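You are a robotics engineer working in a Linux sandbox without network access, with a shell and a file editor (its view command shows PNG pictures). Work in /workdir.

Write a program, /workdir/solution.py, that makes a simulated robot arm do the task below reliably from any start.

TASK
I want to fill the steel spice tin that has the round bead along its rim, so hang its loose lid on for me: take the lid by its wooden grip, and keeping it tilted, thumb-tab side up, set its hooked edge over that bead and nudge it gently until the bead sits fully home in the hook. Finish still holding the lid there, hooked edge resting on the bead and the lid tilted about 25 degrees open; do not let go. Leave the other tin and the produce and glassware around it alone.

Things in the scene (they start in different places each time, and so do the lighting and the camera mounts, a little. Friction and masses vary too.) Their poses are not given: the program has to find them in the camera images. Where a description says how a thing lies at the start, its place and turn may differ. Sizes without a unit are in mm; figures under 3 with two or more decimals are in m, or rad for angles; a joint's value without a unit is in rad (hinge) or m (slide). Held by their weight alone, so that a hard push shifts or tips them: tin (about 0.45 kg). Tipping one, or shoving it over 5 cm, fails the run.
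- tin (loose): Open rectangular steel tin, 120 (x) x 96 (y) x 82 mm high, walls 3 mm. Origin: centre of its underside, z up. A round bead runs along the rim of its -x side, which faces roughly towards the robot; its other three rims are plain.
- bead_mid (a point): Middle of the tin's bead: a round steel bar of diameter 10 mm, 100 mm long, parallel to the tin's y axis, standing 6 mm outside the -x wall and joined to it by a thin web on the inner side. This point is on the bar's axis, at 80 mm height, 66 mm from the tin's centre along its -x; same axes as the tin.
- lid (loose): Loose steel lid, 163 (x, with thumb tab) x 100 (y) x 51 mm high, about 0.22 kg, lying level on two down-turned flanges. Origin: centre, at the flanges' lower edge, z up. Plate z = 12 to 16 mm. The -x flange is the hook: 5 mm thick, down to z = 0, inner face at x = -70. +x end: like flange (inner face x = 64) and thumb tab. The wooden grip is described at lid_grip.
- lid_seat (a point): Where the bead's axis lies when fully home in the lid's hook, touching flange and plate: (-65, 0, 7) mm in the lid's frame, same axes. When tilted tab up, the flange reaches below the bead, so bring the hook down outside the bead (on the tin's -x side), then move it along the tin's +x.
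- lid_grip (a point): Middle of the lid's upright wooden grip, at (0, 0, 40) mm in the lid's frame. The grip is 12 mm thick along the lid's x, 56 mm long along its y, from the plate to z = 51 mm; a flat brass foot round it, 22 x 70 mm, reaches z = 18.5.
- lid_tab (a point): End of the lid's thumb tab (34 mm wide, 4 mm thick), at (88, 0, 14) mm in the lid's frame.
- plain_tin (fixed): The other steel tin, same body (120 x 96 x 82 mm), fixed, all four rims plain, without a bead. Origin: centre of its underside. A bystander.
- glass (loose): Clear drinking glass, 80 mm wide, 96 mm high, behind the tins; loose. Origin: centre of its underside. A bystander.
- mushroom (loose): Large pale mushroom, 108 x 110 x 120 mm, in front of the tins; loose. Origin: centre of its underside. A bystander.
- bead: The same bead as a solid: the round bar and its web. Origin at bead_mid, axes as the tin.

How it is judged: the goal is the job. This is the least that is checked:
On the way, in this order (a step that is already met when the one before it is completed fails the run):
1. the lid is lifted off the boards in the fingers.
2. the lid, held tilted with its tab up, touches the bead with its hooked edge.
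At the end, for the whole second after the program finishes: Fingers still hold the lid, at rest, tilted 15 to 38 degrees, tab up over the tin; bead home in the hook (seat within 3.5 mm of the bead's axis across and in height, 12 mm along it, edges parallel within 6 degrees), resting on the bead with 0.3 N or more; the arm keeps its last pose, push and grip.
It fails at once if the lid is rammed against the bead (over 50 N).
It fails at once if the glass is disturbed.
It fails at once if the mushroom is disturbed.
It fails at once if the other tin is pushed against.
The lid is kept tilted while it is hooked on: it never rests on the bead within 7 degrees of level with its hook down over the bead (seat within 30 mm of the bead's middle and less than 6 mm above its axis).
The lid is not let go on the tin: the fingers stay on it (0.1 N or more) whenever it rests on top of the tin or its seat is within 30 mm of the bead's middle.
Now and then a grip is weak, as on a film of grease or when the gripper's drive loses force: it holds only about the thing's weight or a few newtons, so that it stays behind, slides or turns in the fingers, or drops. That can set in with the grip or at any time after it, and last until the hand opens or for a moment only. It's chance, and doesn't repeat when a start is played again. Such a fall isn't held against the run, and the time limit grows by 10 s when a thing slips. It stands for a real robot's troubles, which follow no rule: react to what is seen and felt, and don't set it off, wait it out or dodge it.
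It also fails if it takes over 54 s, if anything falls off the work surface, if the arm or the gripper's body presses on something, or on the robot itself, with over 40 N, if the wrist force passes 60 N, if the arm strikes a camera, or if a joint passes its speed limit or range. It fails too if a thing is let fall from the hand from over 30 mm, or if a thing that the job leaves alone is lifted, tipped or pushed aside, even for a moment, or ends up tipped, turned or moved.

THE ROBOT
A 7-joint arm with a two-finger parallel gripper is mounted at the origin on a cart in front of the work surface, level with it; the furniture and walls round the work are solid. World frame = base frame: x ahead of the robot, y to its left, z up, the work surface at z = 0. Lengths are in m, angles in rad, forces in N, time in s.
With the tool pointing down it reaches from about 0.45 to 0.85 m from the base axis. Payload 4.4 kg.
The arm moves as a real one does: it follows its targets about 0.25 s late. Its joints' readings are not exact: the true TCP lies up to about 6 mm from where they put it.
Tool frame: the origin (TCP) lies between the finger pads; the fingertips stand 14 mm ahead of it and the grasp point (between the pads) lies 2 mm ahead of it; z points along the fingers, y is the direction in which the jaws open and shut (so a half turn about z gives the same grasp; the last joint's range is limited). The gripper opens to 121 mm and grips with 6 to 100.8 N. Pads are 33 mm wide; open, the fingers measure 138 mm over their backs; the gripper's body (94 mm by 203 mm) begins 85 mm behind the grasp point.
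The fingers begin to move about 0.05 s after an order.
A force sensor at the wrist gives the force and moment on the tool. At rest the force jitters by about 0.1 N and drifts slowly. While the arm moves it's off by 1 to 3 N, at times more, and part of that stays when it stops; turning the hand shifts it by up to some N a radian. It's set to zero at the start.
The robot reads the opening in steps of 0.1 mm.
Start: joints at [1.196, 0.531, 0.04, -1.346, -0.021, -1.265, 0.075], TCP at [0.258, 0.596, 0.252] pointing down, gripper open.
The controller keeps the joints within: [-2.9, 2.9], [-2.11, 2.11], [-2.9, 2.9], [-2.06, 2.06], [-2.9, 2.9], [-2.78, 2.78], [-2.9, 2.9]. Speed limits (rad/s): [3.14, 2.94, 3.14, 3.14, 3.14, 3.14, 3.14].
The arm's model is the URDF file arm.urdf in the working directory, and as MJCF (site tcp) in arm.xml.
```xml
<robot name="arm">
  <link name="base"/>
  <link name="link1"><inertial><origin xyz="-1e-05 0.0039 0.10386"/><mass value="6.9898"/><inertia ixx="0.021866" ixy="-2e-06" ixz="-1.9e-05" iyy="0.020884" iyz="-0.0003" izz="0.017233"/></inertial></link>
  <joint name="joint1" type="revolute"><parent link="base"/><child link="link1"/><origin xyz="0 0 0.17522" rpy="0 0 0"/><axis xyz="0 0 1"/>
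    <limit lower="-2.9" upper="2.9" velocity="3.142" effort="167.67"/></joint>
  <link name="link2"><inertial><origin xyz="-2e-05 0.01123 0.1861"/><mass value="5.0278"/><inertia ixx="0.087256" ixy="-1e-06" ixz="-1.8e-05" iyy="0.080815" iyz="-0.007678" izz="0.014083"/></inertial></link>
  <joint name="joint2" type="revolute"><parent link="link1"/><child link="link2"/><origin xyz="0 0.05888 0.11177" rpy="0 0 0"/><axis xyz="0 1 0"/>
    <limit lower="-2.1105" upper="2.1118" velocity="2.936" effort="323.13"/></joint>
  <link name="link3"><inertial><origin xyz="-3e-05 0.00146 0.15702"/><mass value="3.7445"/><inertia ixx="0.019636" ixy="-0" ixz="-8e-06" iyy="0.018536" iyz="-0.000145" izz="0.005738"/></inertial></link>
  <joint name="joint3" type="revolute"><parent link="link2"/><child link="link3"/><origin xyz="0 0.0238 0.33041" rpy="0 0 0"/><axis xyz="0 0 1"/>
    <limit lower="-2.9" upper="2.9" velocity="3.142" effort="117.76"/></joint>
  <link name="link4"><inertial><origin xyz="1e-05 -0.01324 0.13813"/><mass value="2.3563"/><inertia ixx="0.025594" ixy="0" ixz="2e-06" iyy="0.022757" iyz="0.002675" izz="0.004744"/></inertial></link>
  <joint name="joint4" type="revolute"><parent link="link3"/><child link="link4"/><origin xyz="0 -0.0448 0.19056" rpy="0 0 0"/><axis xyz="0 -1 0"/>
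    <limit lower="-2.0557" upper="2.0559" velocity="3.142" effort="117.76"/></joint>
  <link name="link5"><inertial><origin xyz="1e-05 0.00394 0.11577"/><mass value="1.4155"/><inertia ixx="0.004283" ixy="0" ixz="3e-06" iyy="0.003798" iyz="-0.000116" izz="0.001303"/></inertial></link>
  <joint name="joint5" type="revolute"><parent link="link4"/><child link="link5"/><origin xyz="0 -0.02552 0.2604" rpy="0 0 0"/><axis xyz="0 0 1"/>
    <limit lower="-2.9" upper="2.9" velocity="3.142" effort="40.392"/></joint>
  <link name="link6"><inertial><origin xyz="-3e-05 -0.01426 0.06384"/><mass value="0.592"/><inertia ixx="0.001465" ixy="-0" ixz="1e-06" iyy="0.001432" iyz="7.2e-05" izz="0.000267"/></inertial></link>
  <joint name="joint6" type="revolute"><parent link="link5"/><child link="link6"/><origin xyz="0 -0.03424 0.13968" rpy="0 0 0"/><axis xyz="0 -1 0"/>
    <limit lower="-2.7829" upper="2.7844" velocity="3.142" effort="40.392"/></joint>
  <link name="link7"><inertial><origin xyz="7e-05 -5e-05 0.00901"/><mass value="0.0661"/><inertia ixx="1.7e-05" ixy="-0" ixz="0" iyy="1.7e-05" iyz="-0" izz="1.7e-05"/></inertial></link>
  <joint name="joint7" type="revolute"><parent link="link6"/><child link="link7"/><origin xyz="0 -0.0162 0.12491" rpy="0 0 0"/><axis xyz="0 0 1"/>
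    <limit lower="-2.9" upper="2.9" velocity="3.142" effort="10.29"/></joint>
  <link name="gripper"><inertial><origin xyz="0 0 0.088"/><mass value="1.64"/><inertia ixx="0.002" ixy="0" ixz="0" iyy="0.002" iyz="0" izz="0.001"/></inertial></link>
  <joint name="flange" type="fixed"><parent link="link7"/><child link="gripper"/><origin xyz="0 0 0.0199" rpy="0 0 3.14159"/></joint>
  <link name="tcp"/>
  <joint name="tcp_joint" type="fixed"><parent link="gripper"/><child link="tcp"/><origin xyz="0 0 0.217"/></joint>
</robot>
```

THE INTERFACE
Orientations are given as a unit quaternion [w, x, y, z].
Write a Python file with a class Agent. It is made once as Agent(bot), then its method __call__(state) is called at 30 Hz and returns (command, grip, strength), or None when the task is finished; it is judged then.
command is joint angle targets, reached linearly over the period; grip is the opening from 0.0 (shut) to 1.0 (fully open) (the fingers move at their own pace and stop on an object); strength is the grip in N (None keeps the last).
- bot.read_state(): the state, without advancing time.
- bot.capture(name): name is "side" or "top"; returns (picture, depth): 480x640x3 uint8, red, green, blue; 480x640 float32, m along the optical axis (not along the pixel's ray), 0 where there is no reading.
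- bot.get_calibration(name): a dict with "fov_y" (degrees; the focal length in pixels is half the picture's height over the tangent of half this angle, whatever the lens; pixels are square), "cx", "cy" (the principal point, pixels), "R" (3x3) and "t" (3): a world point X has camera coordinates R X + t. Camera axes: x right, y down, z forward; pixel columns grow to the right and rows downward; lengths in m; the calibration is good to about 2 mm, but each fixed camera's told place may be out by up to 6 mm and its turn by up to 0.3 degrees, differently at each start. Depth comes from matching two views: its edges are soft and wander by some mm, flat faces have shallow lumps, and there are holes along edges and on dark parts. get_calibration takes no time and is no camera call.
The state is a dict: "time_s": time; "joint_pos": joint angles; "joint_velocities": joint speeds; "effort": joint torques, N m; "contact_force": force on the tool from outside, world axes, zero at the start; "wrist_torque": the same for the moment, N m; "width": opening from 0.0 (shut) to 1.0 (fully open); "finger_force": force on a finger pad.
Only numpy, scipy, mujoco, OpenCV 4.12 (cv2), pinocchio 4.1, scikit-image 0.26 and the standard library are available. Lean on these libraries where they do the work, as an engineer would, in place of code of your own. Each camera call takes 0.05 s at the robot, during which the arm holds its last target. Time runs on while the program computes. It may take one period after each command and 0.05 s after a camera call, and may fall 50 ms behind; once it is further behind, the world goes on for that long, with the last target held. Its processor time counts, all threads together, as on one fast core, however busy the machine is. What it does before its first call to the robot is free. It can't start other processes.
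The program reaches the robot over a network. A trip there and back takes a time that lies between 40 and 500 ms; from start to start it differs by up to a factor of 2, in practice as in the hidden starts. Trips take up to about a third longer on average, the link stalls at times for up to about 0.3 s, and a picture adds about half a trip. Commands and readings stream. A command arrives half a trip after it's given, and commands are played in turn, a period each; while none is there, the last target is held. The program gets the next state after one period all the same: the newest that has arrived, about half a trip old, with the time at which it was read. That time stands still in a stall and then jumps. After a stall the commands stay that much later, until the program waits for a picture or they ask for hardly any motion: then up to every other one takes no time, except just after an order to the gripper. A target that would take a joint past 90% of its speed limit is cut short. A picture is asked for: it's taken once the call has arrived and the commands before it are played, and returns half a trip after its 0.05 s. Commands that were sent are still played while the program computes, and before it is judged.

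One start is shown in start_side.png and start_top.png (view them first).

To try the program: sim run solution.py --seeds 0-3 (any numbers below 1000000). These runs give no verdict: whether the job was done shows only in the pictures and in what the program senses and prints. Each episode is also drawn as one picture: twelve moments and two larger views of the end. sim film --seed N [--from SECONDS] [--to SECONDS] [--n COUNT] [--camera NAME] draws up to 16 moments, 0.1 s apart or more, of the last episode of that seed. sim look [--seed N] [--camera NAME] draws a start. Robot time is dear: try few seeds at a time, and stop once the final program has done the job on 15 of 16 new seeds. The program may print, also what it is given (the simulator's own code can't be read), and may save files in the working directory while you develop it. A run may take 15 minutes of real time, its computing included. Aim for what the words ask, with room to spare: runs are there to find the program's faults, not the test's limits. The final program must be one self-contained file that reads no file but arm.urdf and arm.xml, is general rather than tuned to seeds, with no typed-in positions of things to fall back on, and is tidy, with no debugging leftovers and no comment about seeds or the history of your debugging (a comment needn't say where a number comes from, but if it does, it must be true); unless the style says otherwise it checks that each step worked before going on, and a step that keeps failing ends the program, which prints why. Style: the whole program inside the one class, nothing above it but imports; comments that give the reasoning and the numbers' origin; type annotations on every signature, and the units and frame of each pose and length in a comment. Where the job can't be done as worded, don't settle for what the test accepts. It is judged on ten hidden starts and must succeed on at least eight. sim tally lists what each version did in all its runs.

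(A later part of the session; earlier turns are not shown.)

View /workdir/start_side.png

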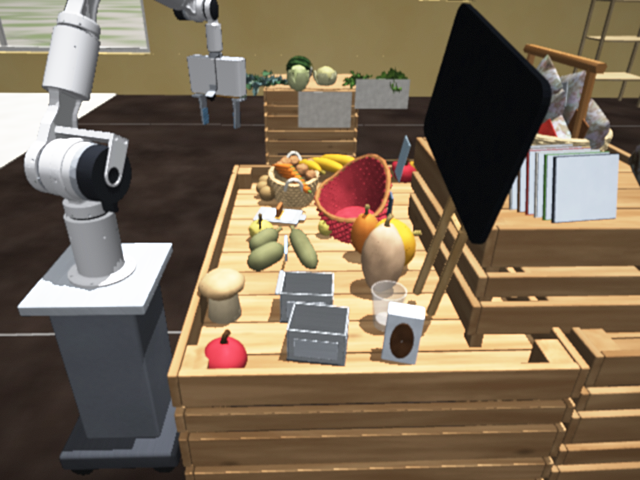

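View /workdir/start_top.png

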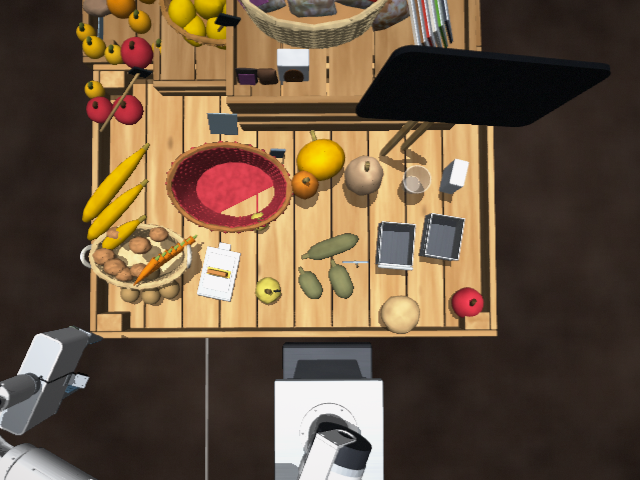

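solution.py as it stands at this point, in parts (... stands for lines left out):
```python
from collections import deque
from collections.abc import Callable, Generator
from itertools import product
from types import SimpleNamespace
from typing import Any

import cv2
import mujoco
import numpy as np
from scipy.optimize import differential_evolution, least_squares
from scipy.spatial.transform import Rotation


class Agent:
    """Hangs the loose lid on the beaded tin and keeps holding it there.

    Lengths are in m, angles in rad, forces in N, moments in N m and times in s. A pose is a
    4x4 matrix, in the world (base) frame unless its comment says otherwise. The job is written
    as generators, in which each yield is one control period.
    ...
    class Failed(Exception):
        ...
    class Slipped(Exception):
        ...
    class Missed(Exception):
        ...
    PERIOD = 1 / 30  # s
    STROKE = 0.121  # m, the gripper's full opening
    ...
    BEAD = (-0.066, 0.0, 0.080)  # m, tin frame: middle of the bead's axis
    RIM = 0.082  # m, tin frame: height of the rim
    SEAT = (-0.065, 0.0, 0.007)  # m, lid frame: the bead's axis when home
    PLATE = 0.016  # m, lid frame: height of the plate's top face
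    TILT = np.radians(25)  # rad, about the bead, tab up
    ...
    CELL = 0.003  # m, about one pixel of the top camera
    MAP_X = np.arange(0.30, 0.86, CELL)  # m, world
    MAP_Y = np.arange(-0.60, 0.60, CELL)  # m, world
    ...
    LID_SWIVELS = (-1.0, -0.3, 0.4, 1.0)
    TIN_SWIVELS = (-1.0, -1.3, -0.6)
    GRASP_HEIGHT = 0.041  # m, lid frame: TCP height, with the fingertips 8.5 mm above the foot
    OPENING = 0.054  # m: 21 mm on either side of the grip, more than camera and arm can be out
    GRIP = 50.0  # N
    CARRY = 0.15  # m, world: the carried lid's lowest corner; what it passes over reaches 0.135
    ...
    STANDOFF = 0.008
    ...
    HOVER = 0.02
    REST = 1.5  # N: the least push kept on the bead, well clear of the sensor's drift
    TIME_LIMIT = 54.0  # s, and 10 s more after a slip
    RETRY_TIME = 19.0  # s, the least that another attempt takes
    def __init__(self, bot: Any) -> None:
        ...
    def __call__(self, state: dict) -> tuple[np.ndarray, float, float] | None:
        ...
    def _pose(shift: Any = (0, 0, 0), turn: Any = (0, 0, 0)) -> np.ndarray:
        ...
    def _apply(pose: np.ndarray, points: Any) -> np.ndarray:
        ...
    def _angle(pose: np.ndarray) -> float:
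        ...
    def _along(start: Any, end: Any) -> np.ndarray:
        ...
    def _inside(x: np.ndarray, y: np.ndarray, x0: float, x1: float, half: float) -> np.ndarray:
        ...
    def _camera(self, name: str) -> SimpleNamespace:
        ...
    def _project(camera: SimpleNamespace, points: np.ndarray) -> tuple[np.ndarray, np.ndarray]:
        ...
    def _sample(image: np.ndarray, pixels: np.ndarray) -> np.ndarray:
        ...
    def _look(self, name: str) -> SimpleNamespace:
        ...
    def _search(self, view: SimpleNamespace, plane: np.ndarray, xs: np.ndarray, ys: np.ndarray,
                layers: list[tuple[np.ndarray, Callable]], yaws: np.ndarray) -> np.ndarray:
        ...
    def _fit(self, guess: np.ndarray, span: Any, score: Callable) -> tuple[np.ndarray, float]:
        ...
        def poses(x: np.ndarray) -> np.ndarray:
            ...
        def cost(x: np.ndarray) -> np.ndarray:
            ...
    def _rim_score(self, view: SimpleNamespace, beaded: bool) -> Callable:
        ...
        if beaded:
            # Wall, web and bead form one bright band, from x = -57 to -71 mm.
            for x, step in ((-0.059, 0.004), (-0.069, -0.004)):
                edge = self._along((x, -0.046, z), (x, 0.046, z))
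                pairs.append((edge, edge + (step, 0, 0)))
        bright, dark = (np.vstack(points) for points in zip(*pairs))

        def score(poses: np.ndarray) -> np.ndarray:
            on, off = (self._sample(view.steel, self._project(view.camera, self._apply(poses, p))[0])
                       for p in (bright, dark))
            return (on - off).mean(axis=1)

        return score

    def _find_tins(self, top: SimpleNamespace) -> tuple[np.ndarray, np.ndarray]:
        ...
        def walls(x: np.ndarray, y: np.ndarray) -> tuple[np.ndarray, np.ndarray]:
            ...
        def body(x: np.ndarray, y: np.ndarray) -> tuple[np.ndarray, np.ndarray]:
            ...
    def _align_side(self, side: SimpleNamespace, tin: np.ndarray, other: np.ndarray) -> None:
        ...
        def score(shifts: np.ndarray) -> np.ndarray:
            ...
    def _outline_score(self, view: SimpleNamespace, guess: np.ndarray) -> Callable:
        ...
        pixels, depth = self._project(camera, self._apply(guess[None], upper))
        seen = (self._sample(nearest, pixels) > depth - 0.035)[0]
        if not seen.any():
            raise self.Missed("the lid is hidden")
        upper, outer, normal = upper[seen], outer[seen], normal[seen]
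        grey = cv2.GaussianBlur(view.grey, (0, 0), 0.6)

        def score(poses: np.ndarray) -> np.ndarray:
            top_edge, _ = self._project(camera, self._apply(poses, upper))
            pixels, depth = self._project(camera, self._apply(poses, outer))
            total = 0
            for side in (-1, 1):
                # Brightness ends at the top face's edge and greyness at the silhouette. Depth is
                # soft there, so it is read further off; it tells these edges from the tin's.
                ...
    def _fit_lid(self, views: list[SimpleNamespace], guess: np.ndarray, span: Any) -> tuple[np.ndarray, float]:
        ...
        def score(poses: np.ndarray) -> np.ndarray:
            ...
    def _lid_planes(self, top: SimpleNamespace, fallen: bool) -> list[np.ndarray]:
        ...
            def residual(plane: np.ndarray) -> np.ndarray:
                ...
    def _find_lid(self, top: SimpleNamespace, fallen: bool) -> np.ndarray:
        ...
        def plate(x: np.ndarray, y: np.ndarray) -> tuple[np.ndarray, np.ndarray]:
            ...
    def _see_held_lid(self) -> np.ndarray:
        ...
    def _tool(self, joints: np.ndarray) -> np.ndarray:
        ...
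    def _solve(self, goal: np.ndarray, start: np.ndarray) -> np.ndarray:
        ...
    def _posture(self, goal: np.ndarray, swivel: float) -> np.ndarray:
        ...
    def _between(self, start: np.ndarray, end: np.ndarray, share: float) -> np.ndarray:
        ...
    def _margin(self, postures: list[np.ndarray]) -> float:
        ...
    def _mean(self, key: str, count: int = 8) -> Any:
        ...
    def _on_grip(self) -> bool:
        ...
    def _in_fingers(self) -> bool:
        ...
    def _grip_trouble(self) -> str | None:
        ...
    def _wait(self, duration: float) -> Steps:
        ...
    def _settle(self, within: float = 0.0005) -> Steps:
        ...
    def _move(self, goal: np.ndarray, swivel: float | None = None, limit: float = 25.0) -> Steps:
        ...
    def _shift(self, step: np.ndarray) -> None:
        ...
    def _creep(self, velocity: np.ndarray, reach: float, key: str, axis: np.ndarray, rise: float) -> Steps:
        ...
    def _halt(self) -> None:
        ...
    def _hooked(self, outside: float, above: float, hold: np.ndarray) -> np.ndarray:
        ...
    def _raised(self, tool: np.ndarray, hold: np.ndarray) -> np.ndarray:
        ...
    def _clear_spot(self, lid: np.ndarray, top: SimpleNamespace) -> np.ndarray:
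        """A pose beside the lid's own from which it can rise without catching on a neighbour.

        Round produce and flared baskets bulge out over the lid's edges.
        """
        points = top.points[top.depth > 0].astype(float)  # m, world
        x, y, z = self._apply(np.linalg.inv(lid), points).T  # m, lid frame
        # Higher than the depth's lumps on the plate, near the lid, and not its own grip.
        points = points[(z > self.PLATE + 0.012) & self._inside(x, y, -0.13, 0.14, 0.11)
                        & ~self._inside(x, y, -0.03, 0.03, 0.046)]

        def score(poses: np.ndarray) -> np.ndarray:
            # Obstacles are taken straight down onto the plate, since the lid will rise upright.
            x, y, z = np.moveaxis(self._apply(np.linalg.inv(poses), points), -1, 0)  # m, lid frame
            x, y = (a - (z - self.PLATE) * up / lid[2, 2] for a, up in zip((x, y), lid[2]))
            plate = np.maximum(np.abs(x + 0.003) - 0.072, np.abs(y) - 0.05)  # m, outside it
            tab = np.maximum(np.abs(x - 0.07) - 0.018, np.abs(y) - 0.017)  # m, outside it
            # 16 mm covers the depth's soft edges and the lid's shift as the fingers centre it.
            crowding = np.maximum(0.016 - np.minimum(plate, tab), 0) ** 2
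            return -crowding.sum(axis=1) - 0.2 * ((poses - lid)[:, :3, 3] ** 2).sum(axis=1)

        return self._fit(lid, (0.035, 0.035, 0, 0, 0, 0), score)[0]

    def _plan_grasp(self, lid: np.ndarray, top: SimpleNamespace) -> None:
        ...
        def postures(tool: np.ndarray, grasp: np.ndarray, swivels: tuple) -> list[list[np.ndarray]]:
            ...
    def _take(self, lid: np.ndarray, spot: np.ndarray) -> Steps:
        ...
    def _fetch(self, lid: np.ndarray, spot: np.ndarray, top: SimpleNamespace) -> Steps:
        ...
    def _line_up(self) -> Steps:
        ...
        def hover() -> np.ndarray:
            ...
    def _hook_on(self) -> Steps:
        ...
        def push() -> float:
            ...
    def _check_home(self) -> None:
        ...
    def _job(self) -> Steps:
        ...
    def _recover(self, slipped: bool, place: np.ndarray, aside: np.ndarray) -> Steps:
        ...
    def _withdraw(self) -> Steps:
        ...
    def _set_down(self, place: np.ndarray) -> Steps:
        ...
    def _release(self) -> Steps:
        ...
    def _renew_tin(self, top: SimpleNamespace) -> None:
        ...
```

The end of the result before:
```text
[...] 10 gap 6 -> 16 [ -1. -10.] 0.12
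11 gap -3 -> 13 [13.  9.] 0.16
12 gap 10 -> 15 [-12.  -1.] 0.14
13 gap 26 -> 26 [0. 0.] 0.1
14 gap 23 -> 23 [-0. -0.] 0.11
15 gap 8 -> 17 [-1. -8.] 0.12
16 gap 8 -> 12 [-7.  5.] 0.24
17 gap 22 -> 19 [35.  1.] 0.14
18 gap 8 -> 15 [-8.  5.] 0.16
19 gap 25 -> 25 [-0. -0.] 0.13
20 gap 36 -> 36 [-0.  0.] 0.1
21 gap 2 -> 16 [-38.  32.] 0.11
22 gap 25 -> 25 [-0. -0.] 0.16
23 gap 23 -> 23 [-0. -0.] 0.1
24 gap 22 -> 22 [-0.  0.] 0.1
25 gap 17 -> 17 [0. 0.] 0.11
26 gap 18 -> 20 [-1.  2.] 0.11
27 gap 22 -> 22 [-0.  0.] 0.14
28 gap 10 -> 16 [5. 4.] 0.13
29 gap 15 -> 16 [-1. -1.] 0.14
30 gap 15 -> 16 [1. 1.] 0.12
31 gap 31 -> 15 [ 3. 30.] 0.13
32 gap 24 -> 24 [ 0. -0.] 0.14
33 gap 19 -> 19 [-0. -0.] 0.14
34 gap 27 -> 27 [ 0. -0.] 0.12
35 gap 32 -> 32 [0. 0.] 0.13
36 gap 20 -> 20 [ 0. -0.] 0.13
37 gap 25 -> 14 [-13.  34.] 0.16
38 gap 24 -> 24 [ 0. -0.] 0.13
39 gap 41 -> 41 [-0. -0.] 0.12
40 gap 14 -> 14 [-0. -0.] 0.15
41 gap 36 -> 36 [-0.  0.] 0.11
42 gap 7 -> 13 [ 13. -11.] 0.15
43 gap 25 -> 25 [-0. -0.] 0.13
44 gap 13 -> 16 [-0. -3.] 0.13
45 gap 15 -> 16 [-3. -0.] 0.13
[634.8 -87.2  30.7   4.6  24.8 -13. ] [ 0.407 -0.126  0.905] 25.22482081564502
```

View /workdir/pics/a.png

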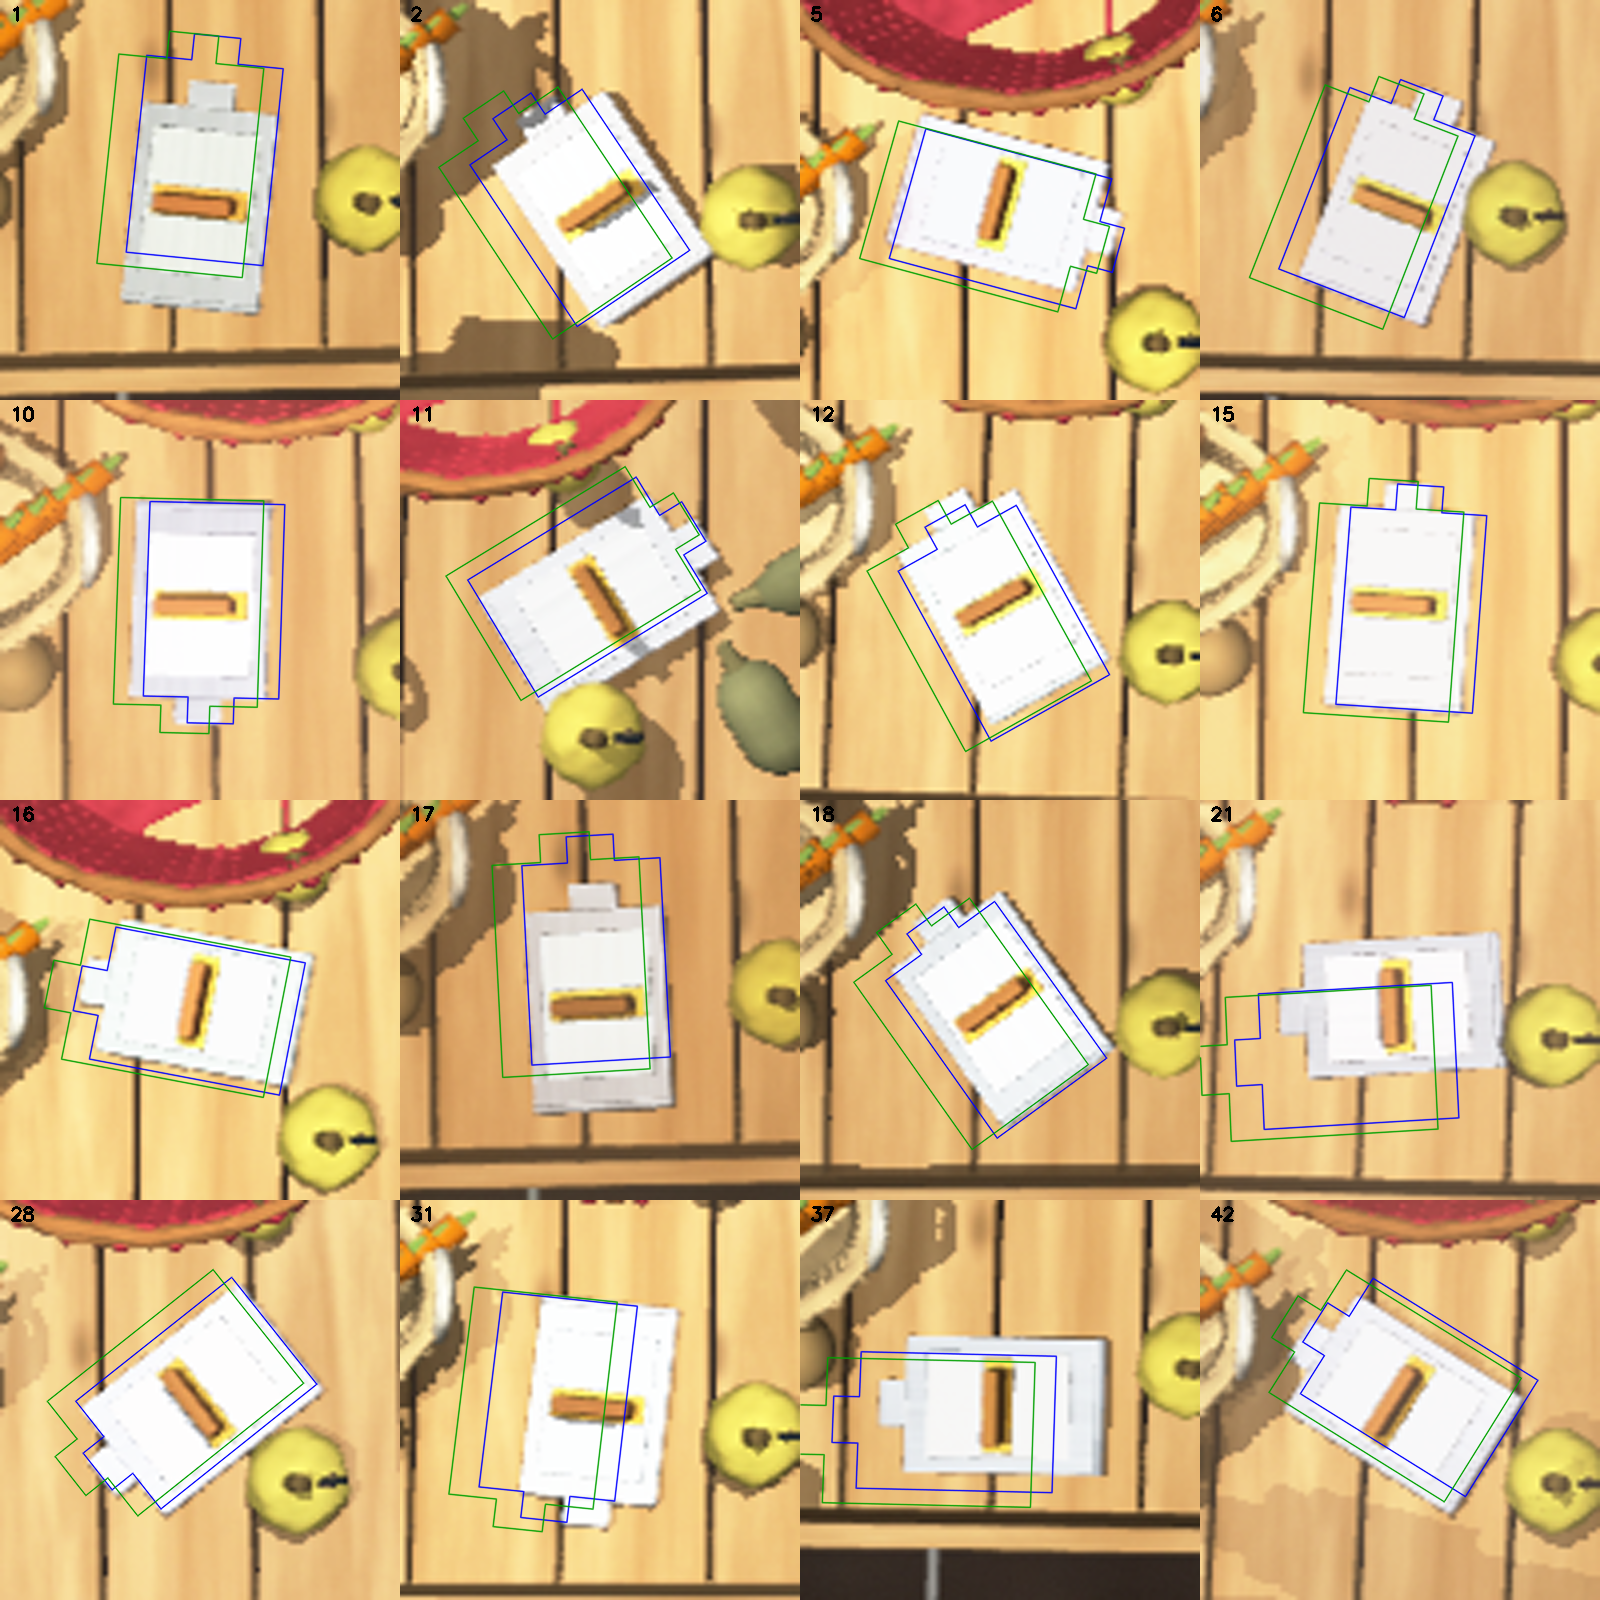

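```bash
cd /workdir; python - <<'E'
s=open('solution.py').read()
def between(a,b,new):
    global s
    i=s.index(a); j=s.index(b,i) if b else len(s)
    s=s[:i]+new+s[j:]
between("        points = top.points[top.depth > 0].astype(float)","        def score(poses: np.ndarray) -> np.ndarray:\n            # Obstacles",'''        x, y, z = np.moveaxis(self._apply(np.linalg.inv(lid), top.points), -1, 0)  # m, lid frame
        # A neighbour stands above the plate by more than the depth's lumps, and by more again if
        # it looks like the plate. The lid's own grip and stray pixels are none.
        high = (top.depth > 0) & (z > self.PLATE + np.where(top.grey > 0.6, 0.03, 0.012))
        high &= self._inside(x, y, -0.13, 0.14, 0.11) & ~self._inside(x, y, -0.03, 0.03, 0.046)
        points = top.points[remove_small_objects(high, max_size=5)]  # m, world

''')
s=s.replace("from scipy.spatial.transform import Rotation\n","from scipy.spatial.transform import Rotation\nfrom skimage.morphology import remove_small_objects\n")
open('solution.py','w').write(s)
E
python -W error stats2.py | awk '{printf "%s | ",$0} NR%3==0{print ""}'; echo; cat solution.py harness.py > dbg.py; sim run dbg.py --seeds 11,6,42,45
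```

```text
0 gap 28 -> 28 [-0.  0.] 0.11 | 1 gap 28 -> 28 [-0. -0.] 0.12 | 2 gap 0 -> 12 [-6. 10.] 0.12 | 
3 gap 24 -> 24 [0. 0.] 0.15 | 4 gap 36 -> 36 [0. 0.] 0.11 | 5 gap 5 -> 16 [-12.  -2.] 0.2 | 
6 gap -0 -> 15 [ 5. 15.] 0.13 | 7 gap 18 -> 19 [0. 1.] 0.08 | 10 gap 6 -> 16 [ -1. -10.] 0.14 | 
11 gap -3 -> 13 [13.  9.] 0.16 | 12 gap 10 -> 15 [-12.  -1.] 0.16 | 13 gap 26 -> 26 [0. 0.] 0.12 | 
14 gap 23 -> 23 [-0. -0.] 0.11 | 15 gap 8 -> 17 [-1. -8.] 0.16 | 16 gap 8 -> 13 [-6.  4.] 0.25 | 
17 gap 22 -> 22 [-0. -0.] 0.13 | 18 gap 8 -> 15 [-8.  5.] 0.14 | 19 gap 25 -> 25 [-0.  0.] 0.11 | 
20 gap 36 -> 36 [-0.  0.] 0.09 | 21 gap 2 -> 11 [-7.  9.] 0.11 | 22 gap 25 -> 25 [-0. -0.] 0.11 | 
23 gap 23 -> 23 [-0. -0.] 0.09 | 24 gap 22 -> 22 [-0.  0.] 0.09 | 25 gap 17 -> 17 [ 0. -0.] 0.11 | 
26 gap 18 -> 20 [-1.  2.] 0.11 | 27 gap 22 -> 22 [-0.  0.] 0.13 | 28 gap 10 -> 16 [5. 4.] 0.12 | 
29 gap 15 -> 16 [-1. -0.] 0.1 | 30 gap 15 -> 16 [1. 1.] 0.1 | 31 gap 31 -> 31 [0. 0.] 0.09 | 
32 gap 24 -> 24 [ 0. -0.] 0.13 | 33 gap 19 -> 19 [-0. -0.] 0.13 | 34 gap 27 -> 27 [ 0. -0.] 0.11 | 
35 gap 32 -> 32 [0. 0.] 0.13 | 36 gap 20 -> 20 [ 0. -0.] 0.11 | 37 gap 25 -> 25 [0. 0.] 0.17 | 
38 gap 24 -> 24 [ 0. -0.] 0.15 | 39 gap 41 -> 41 [-0. -0.] 0.1 | 40 gap 14 -> 14 [-0. -0.] 0.14 | 
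41 gap 36 -> 36 [-0.  0.] 0.09 | 42 gap 7 -> 13 [ 13. -11.] 0.14 | 43 gap 25 -> 25 [-0. -0.] 0.15 | 
44 gap 13 -> 16 [-0. -3.] 0.13 | 45 gap 15 -> 16 [-3. -0.] 0.18 | [634.8 -87.2  30.7   4.6  24.8 -13. ] [ 0.407 -0.126  0.905] 25.22482081564502 | 

seed 11: ran (25.85 s, 1.32 s of it while the program computed)
  peaks (forces smoothed over 0.04 s; joint_speed as a share of its limit): {'wrist_N': 4.98, 'joint_speed': 0.59}
  printed:
    10.5 change [-1.8  2.3  4.5  0.6  1.   0.7] score 0.64 seat [25.   1.7 82.1  0.6  1.   0.8]
    12.5 change [-1.   0.3 -1.4  0.5  0.6  0.4] score 0.60 seat [ 0.6 -0.  21.1  0.6  0.6  0.4]
    15.8 creep contact_force False at 17.0 cmd 20.7
    19.0 creep wrist_torque True at 7.7 cmd 8.9
    21.8 creep contact_force True at 2.3 cmd 2.6
    22.6 change [-0.3  0.6  0.1  1.   1.   0.7] score 0.58 seat [ 1.3 -0.4  1.4  1.   1.   0.7]
    The lid is held open, with the bead home in its hook.
    end 23.3 push [6.2 6.  6.  6.  5.9] swivel -1.0 -1.0 q [ 0.3   0.77 -1.   -1.83  1.23 -0.72  0.5 ]
    file data/r_0.01219.pkl
seed 6: ran (27.06 s, 1.35 s of it while the program computed)
  peaks (forces smoothed over 0.04 s; joint_speed as a share of its limit): {'wrist_N': 5.38, 'joint_speed': 0.59}
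  printed:
    10.4 change [ 5.2 -1.8  0.2  0.7  0.4 -0. ] score 0.77 seat [32.  -1.4 77.2  0.7  0.4  0. ]
    12.5 change [-0.4  0.1 -1.1  0.8  0.2 -0.2] score 0.73 seat [ 1.1  0.3 21.   0.9  0.2 -0.2]
    16.0 creep contact_force False at 16.6 cmd 20.7
    19.4 creep wrist_torque True at 8.0 cmd 9.3
    23.0 creep contact_force True at 2.9 cmd 3.3
    23.8 change [-0.6  0.7 -0.7  1.2  0.3 -0.6] score 0.72 seat [ 1.4  1.1 -0.9  1.2  0.2 -0.6]
    The lid is held open, with the bead home in its hook.
    end 24.5 push [5.5 5.6 5.4 4.7 4.4] swivel -1.0 -1.0 q [ 0.25  0.72 -1.   -1.89  1.28 -0.8   0.19]
    file data/r_-0.00740.pkl
seed 42: ran (25.69 s, 1.23 s of it while the program computed)
  peaks (forces smoothed over 0.04 s; joint_speed as a share of its limit): {'wrist_N': 7.67, 'joint_speed': 0.42}
  printed:
    9.7 change [ 3.2 -0.5 -0.2 -0.2  0.2 -0.3] score 0.87 seat [30.1  0.2 76.4 -0.2  0.2 -0.3]
    11.9 change [-0.6  0.4 -0.4  0.6  0.3 -0.3] score 0.77 seat [ 1.   0.9 21.6  0.6  0.2 -0.3]
    15.1 creep contact_force False at 17.4 cmd 20.7
    18.1 creep wrist_torque True at 7.1 cmd 8.4
    21.5 creep contact_force True at 3.0 cmd 3.4
    22.3 change [-0.1 -0.1 -0.4  0.2  0.1 -0.1] score 0.77 seat [ 0.7  0.1 -0.8  0.2  0.1 -0.1]
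    The lid is held open, with the bead home in its hook.
    end 23.0 push [6.7 6.7 6.6 6.6 6.8] swivel -1.0 -1.0 q [ 0.13  0.8  -1.   -1.77  1.3  -0.97 -0.  ]
    file data/r_-0.01055.pkl
seed 45: ran (26.29 s, 1.23 s of it while the program computed)
  peaks (forces smoothed over 0.04 s; joint_speed as a share of its limit): {'wrist_N': 4.58, 'joint_speed': 0.58}
  printed:
    10.8 change [  6.6 -14.5  -2.2  -1.    0.3  -0.1] score 0.75 seat [ 33.5 -13.9  74.5  -0.9   0.3  -0. ]
    13.2 change [ 0.1 -1.3  0.3 -0.3  1.1  0.6] score 0.63 seat [ 1.7 -2.  23.4 -0.3  1.1  0.6]
    16.4 creep contact_force False at 17.5 cmd 20.7
    19.6 creep wrist_torque True at 7.1 cmd 8.4
    22.2 creep contact_force True at 1.8 cmd 2.0
    23.0 change [-0.2 -0.4  0.2  0.4  1.   0.9] score 0.68 seat [ 0.9 -1.4  2.1  0.4  0.9  0.9]
    The lid is held open, with the bead home in its hook.
    end 23.7 push [6.2 6.3 6.6 6.5 6.4] swivel -0.3 -1.0 q [ 0.15  0.75 -1.   -1.85  1.29 -0.96 -0.09]
    file data/r_0.01084.pkl
seed 6 drawn, picture: /workdir/pics/film_62_6.png
seed 11 drawn, picture: /workdir/pics/film_62_11.png
seed 42 drawn, picture: /workdir/pics/film_62_42.png
seed 45 drawn, picture: /workdir/pics/film_62_45.png
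4 run
Exception ignored in: <_io.FileIO name='data/s0.pkl' mode='rb' closefd=True>
Traceback (most recent call last):
  File "/workdir/common.py", line 2, in load
    def load(i): return pickle.load(open(f'data/s{i}.pkl','rb'))
ResourceWarning: unclosed file <_io.BufferedReader name='data/s0.pkl'>
Exception ignored in: <_io.FileIO name='data/s1.pkl' mode='rb' closefd=True>
Traceback (most recent call last):
  File "/workdir/common.py", line 2, in load
    def load(i): return pickle.load(open(f'data/s{i}.pkl','rb'))
ResourceWarning: unclosed file <_io.BufferedReader name='data/s1.pkl'>
Exception ignored in: <_io.FileIO name='data/s2.pkl' mode='rb' closefd=True>
Traceback (most recent call last):
  File "/workdir/common.py", line 2, in load
    def load(i): return pickle.load(open(f'data/s{i}.pkl','rb'))
ResourceWarning: unclosed file <_io.BufferedReader name='data/s2.pkl'>
Exception ignored in: <_io.FileIO name='data/s3.pkl' mode='rb' closefd=True>
Traceback (most recent call last):
  File "/workdir/common.py", line 2, in load
    def load(i): return pickle.load(open(f'data/s{i}.pkl','rb'))
ResourceWarning: unclosed file <_io.BufferedReader name='data/s3.pkl'>
Exception ignored in: <_io.FileIO name='data/s4.pkl' mode='rb' closefd=True>
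Traceback (most recent call last):
  File "/workdir/common.py", line 2, in load
    def load(i): return pickle.load(open(f'data/s{i}.pkl','rb'))
ResourceWarning: unclosed file <_io.BufferedReader name='data/s4.pkl'>
Exception ignored in: <_io.FileIO name='data/s5.pkl' mode='rb' closefd=True>
Traceback (most recent call last):
  File "/workdir/common.py", line 2, in load
    def load(i): return pickle.load(open(f'data/s{i}.pkl','rb'))
ResourceWarning: unclosed file <_io.BufferedReader name='data/s5.pkl'>
Exception ignored in: <_io.FileIO name='data/s6.pkl' mode='rb' closefd=True>
Traceback (most recent call last):
  File "/workdir/common.py", line 2, in load
    def load(i): return pickle.load(open(f'data/s{i}.pkl','rb'))
ResourceWarning: unclosed file <_io.BufferedReader name='data/s6.pkl'>
Exception ignored in: <_io.FileIO name='data/s7.pkl' mode='rb' closefd=True>
Traceback (most recent call last):
  File "/workdir/common.py", line 2, in load
    def load(i): return pickle.load(open(f'data/s{i}.pkl','rb'))
ResourceWarning: unclosed file <_io.BufferedReader name='data/s7.pkl'>
Exception ignored in: <_io.FileIO name='data/s10.pkl' mode='rb' closefd=True>
Traceback (most recent call last):
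  File "/workdir/common.py", line 2, in load
    def load(i): return pickle.load(open(f'data/s{i}.pkl','rb'))
ResourceWarning: unclosed file <_io.BufferedReader name='data/s10.pkl'>
Exception ignored in: <_io.FileIO name='data/s11.pkl' mode='rb' closefd=True>
Traceback (most recent call last):
  File "/workdir/common.py", line 2, in load
    def load(i): return pickle.load(open(f'data/s{i}.pkl','rb'))
ResourceWarning: unclosed file <_io.BufferedReader name='data/s11.pkl'>
Exception ignored in: <_io.FileIO name='data/s12.pkl' mode='rb' closefd=True>
Traceback (most recent call last):
  File "/workdir/common.py", line 2, in load
    def load(i): return pickle.load(open(f'data/s{i}.pkl','rb'))
ResourceWarning: unclosed file <_io.BufferedReader name='data/s12.pkl'>
Exception ignored in: <_io.FileIO name='data/s13.pkl' mode='rb' closefd=True>
Traceback (most recent call last):
  File "/workdir/common.py", line 2, in load
    def load(i): return pickle.load(open(f'data/s{i}.pkl','rb'))
ResourceWarning: unclosed file <_io.BufferedReader name='data/s13.pkl'>
Exception ignored in: <_io.FileIO name='data/s14.pkl' mode='rb' closefd=True>
Traceback (most recent call last):
  File "/workdir/common.py", line 2, in load
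    def load(i): return pickle.load(open(f'data/s{i}.pkl','rb'))
ResourceWarning: unclosed file <_io.BufferedReader name='data/s14.pkl'>
Exception ignored in: <_io.FileIO name='data/s15.pkl' mode='rb' closefd=True>
Traceback (most recent call last):
  File "/workdir/common.py", line 2, in load
    def load(i): return pickle.load(open(f'data/s{i}.pkl','rb'))
ResourceWarning: unclosed file <_io.BufferedReader name='data/s15.pkl'>
Exception ignored in: <_io.FileIO name='data/s16.pkl' mode='rb' closefd=True>
Traceback (most recent call last):
  File "/workdir/common.py", line 2, in load
    def load(i): return pickle.load(open(f'data/s{i}.pkl','rb'))
ResourceWarning: unclosed file <_io.BufferedReader name='data/s16.pkl'>
Exception ignored in: <_io.FileIO name='data/s17.pkl' mode='rb' closefd=True>
Traceback (most recent call last):
  File "/workdir/common.py", line 2, in load
    def load(i): return pickle.load(open(f'data/s{i}.pkl','rb'))
ResourceWarning: unclosed file <_io.BufferedReader name='data/s17.pkl'>
Exception ignored in: <_io.FileIO name='data/s18.pkl' mode='rb' closefd=True>
Traceback (most recent call last):
  File "/workdir/common.py", line 2, in load
    def load(i): return pickle.load(open(f'data/s{i}.pkl','rb'))
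ResourceWarning: unclosed file <_io.BufferedReader name='data/s18.pkl'>
Exception ignored in: <_io.FileIO name='data/s19.pkl' mode='rb' closefd=True>
Traceback (most recent call last):
  File "/workdir/common.py", line 2, in load
    def load(i): return pickle.load(open(f'data/s{i}.pkl','rb'))
ResourceWarning: unclosed file <_io.BufferedReader name='data/s19.pkl'>
Exception ignored in: <_io.FileIO name='data/s20.pkl' mode='rb' closefd=True>
Traceback (most recent call last):
  File "/workdir/common.py", line 2, in load
    def load(i): return pickle.load(open(f'data/s{i}.pkl','rb'))
ResourceWarning: unclosed file <_io.BufferedReader name='data/s20.pkl'>
Exception ignored in: <_io.FileIO name='data/s21.pkl' mode='rb' closefd=True>
Traceback (most recent call last):
  File "/workdir/common.py", line 2, in load
    def load(i): return pickle.load(open(f'data/s{i}.pkl','rb'))
ResourceWarning: unclosed file <_io.BufferedReader name='data/s21.pkl'>
Exception ignored in: <_io.FileIO name='data/s22.pkl' mode='rb' closefd=True>
Traceback (most recent call last):
  File "/workdir/common.py", line 2, in load
    def load(i): return pickle.load(open(f'data/s{i}.pkl','rb'))
ResourceWarning: unclosed file <_io.BufferedReader name='data/s22.pkl'>
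Exception ignored in: <_io.FileIO name='data/s23.pkl' mode='rb' closefd=True>
Traceback (most recent call last):
  File "/workdir/common.py", line 2, in load
    def load(i): return pickle.load(open(f'data/s{i}.pkl','rb'))
ResourceWarning: unclosed file <_io.BufferedReader name='data/s23.pkl'>
Exception ignored in: <_io.FileIO name='data/s24.pkl' mode='rb' closefd=True>
Traceback (most recent call last):
  File "/workdir/common.py", line 2, in load
    def load(i): return pickle.load(open(f'data/s{i}.pkl','rb'))
ResourceWarning: unclosed file <_io.BufferedReader name='data/s24.pkl'>
Exception ignored in: <_io.FileIO name='data/s25.pkl' mode='rb' closefd=True>
Traceback (most recent call last):
  File "/workdir/common.py", line 2, in load
    def load(i): return pickle.load(open(f'data/s{i}.pkl','rb'))
ResourceWarning: unclosed file <_io.BufferedReader name='data/s25.pkl'>
Exception ignored in: <_io.FileIO name='data/s26.pkl' mode='rb' closefd=True>
Traceback (most recent call last):
  File "/workdir/common.py", line 2, in load
    def load(i): return pickle.load(open(f'data/s{i}.pkl','rb'))
ResourceWarning: unclosed file <_io.BufferedReader name='data/s26.pkl'>
Exception ignored in: <_io.FileIO name='data/s27.pkl' mode='rb' closefd=True>
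Traceback (most recent call last):
  File "/workdir/common.py", line 2, in load
    def load(i): return pickle.load(open(f'data/s{i}.pkl','rb'))
ResourceWarning: unclosed file <_io.BufferedReader name='data/s27.pkl'>
Exception ignored in: <_io.FileIO name='data/s28.pkl' mode='rb' closefd=True>
Traceback (most recent call last):
  File "/workdir/common.py", line 2, in load
    def load(i): return pickle.load(open(f'data/s{i}.pkl','rb'))
ResourceWarning: unclosed file <_io.BufferedReader name='data/s28.pkl'>
Exception ignored in: <_io.FileIO name='data/s29.pkl' mode='rb' closefd=True>
Traceback (most recent call last):
  File "/workdir/common.py", line 2, in load
    def load(i): return pickle.load(open(f'data/s{i}.pkl','rb'))
ResourceWarning: unclosed file <_io.BufferedReader name='data/s29.pkl'>
Exception ignored in: <_io.FileIO name='data/s30.pkl' mode='rb' closefd=True>
Traceback (most recent call last):
  File "/workdir/common.py", line 2, in load
    def load(i): return pickle.load(open(f'data/s{i}.pkl','rb'))
ResourceWarning: unclosed file <_io.BufferedReader name='data/s30.pkl'>
Exception ignored in: <_io.FileIO name='data/s31.pkl' mode='rb' closefd=True>
Traceback (most recent call last):
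  File "/workdir/common.py", line 2, in load
    def load(i): return pickle.load(open(f'data/s{i}.pkl','rb'))
ResourceWarning: unclosed file <_io.BufferedReader name='data/s31.pkl'>
Exception ignored in: <_io.FileIO name='data/s32.pkl' mode='rb' closefd=True>
Traceback (most recent call last):
  File "/workdir/common.py", line 2, in load
    def load(i): return pickle.load(open(f'data/s{i}.pkl','rb'))
ResourceWarning: unclosed file <_io.BufferedReader name='data/s32.pkl'>
Exception ignored in: <_io.FileIO name='data/s33.pkl' mode='rb' closefd=True>
Traceback (most recent call last):
  File "/workdir/common.py", line 2, in load
    def load(i): return pickle.load(open(f'data/s{i}.pkl','rb'))
ResourceWarning: unclosed file <_io.BufferedReader name='data/s33.pkl'>
Exception ignored in: <_io.FileIO name='data/s34.pkl' mode='rb' closefd=True>
Traceback (most recent call last):
  File "/workdir/common.py", line 2, in load
    def load(i): return pickle.load(open(f'data/s{i}.pkl','rb'))
ResourceWarning: unclosed file <_io.BufferedReader name='data/s34.pkl'>
Exception ignored in: <_io.FileIO name='data/s35.pkl' mode='rb' closefd=True>
Traceback (most recent call last):
  File "/workdir/common.py", line 2, in load
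    def load(i): return pickle.load(open(f'data/s{i}.pkl','rb'))
ResourceWarning: unclosed file <_io.BufferedReader name='data/s35.pkl'>
Exception ignored in: <_io.FileIO name='data/s36.pkl' mode='rb' closefd=True>
Traceback (most recent call last):
  File "/workdir/common.py", line 2, in load
    def load(i): return pickle.load(open(f'data/s{i}.pkl','rb'))
ResourceWarning: unclosed file <_io.BufferedReader name='data/s36.pkl'>
Exception ignored in: <_io.FileIO name='data/s37.pkl' mode='rb' closefd=True>
Traceback (most recent call last):
  File "/workdir/common.py", line 2, in load
    def load(i): return pickle.load(open(f'data/s{i}.pkl','rb'))
ResourceWarning: unclosed file <_io.BufferedReader name='data/s37.pkl'>
Exception ignored in: <_io.FileIO name='data/s38.pkl' mode='rb' closefd=True>
Traceback (most recent call last):
  File "/workdir/common.py", line 2, in load
    def load(i): return pickle.load(open(f'data/s{i}.pkl','rb'))
ResourceWarning: unclosed file <_io.BufferedReader name='data/s38.pkl'>
Exception ignored in: <_io.FileIO name='data/s39.pkl' mode='rb' closefd=True>
Traceback (most recent call last):
  File "/workdir/common.py", line 2, in load
    def load(i): return pickle.load(open(f'data/s{i}.pkl','rb'))
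ResourceWarning: unclosed file <_io.BufferedReader name='data/s39.pkl'>
Exception ignored in: <_io.FileIO name='data/s40.pkl' mode='rb' closefd=True>
Traceback (most recent call last):
  File "/workdir/common.py", line 2, in load
    def load(i): return pickle.load(open(f'data/s{i}.pkl','rb'))
ResourceWarning: unclosed file <_io.BufferedReader name='data/s40.pkl'>
Exception ignored in: <_io.FileIO name='data/s41.pkl' mode='rb' closefd=True>
Traceback (most recent call last):
  File "/workdir/common.py", line 2, in load
    def load(i): return pickle.load(open(f'data/s{i}.pkl','rb'))
ResourceWarning: unclosed file <_io.BufferedReader name='data/s41.pkl'>
Exception ignored in: <_io.FileIO name='data/s42.pkl' mode='rb' closefd=True>
Traceback (most recent call last):
  File "/workdir/common.py", line 2, in load
    def load(i): return pickle.load(open(f'data/s{i}.pkl','rb'))
ResourceWarning: unclosed file <_io.BufferedReader name='data/s42.pkl'>
Exception ignored in: <_io.FileIO name='data/s43.pkl' mode='rb' closefd=True>
Traceback (most recent call last):
  File "/workdir/common.py", line 2, in load
    def load(i): return pickle.load(open(f'data/s{i}.pkl','rb'))
ResourceWarning: unclosed file <_io.BufferedReader name='data/s43.pkl'>
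Exception ignored in: <_io.FileIO name='data/s44.pkl' mode='rb' closefd=True>
Traceback (most recent call last):
  File "/workdir/common.py", line 2, in load
    def load(i): return pickle.load(open(f'data/s{i}.pkl','rb'))
ResourceWarning: unclosed file <_io.BufferedReader name='data/s44.pkl'>
Exception ignored in: <_io.FileIO name='data/s45.pkl' mode='rb' closefd=True>
Traceback (most recent call last):
  File "/workdir/common.py", line 2, in load
    def load(i): return pickle.load(open(f'data/s{i}.pkl','rb'))
ResourceWarning: unclosed file <_io.BufferedReader name='data/s45.pkl'>
Exception ignored in: <_io.FileIO name='data/r_0.01219.pkl' mode='rb' closefd=True>
Traceback (most recent call last):
  File "/workdir/stats2.py", line 21, in <module>
    d=pickle.load(open('data/r_0.01219.pkl','rb')); b=Bot(dict(cal=d['cal'],top=[d['shots'][0][2]])); a=solution.Agent(b); a._look('top'); b.d['top']=[d['shots'][3][2]]; top=a._look('top'); a.tin=d['tin']
ResourceWarning: unclosed file <_io.BufferedReader name='data/r_0.01219.pkl'>
```

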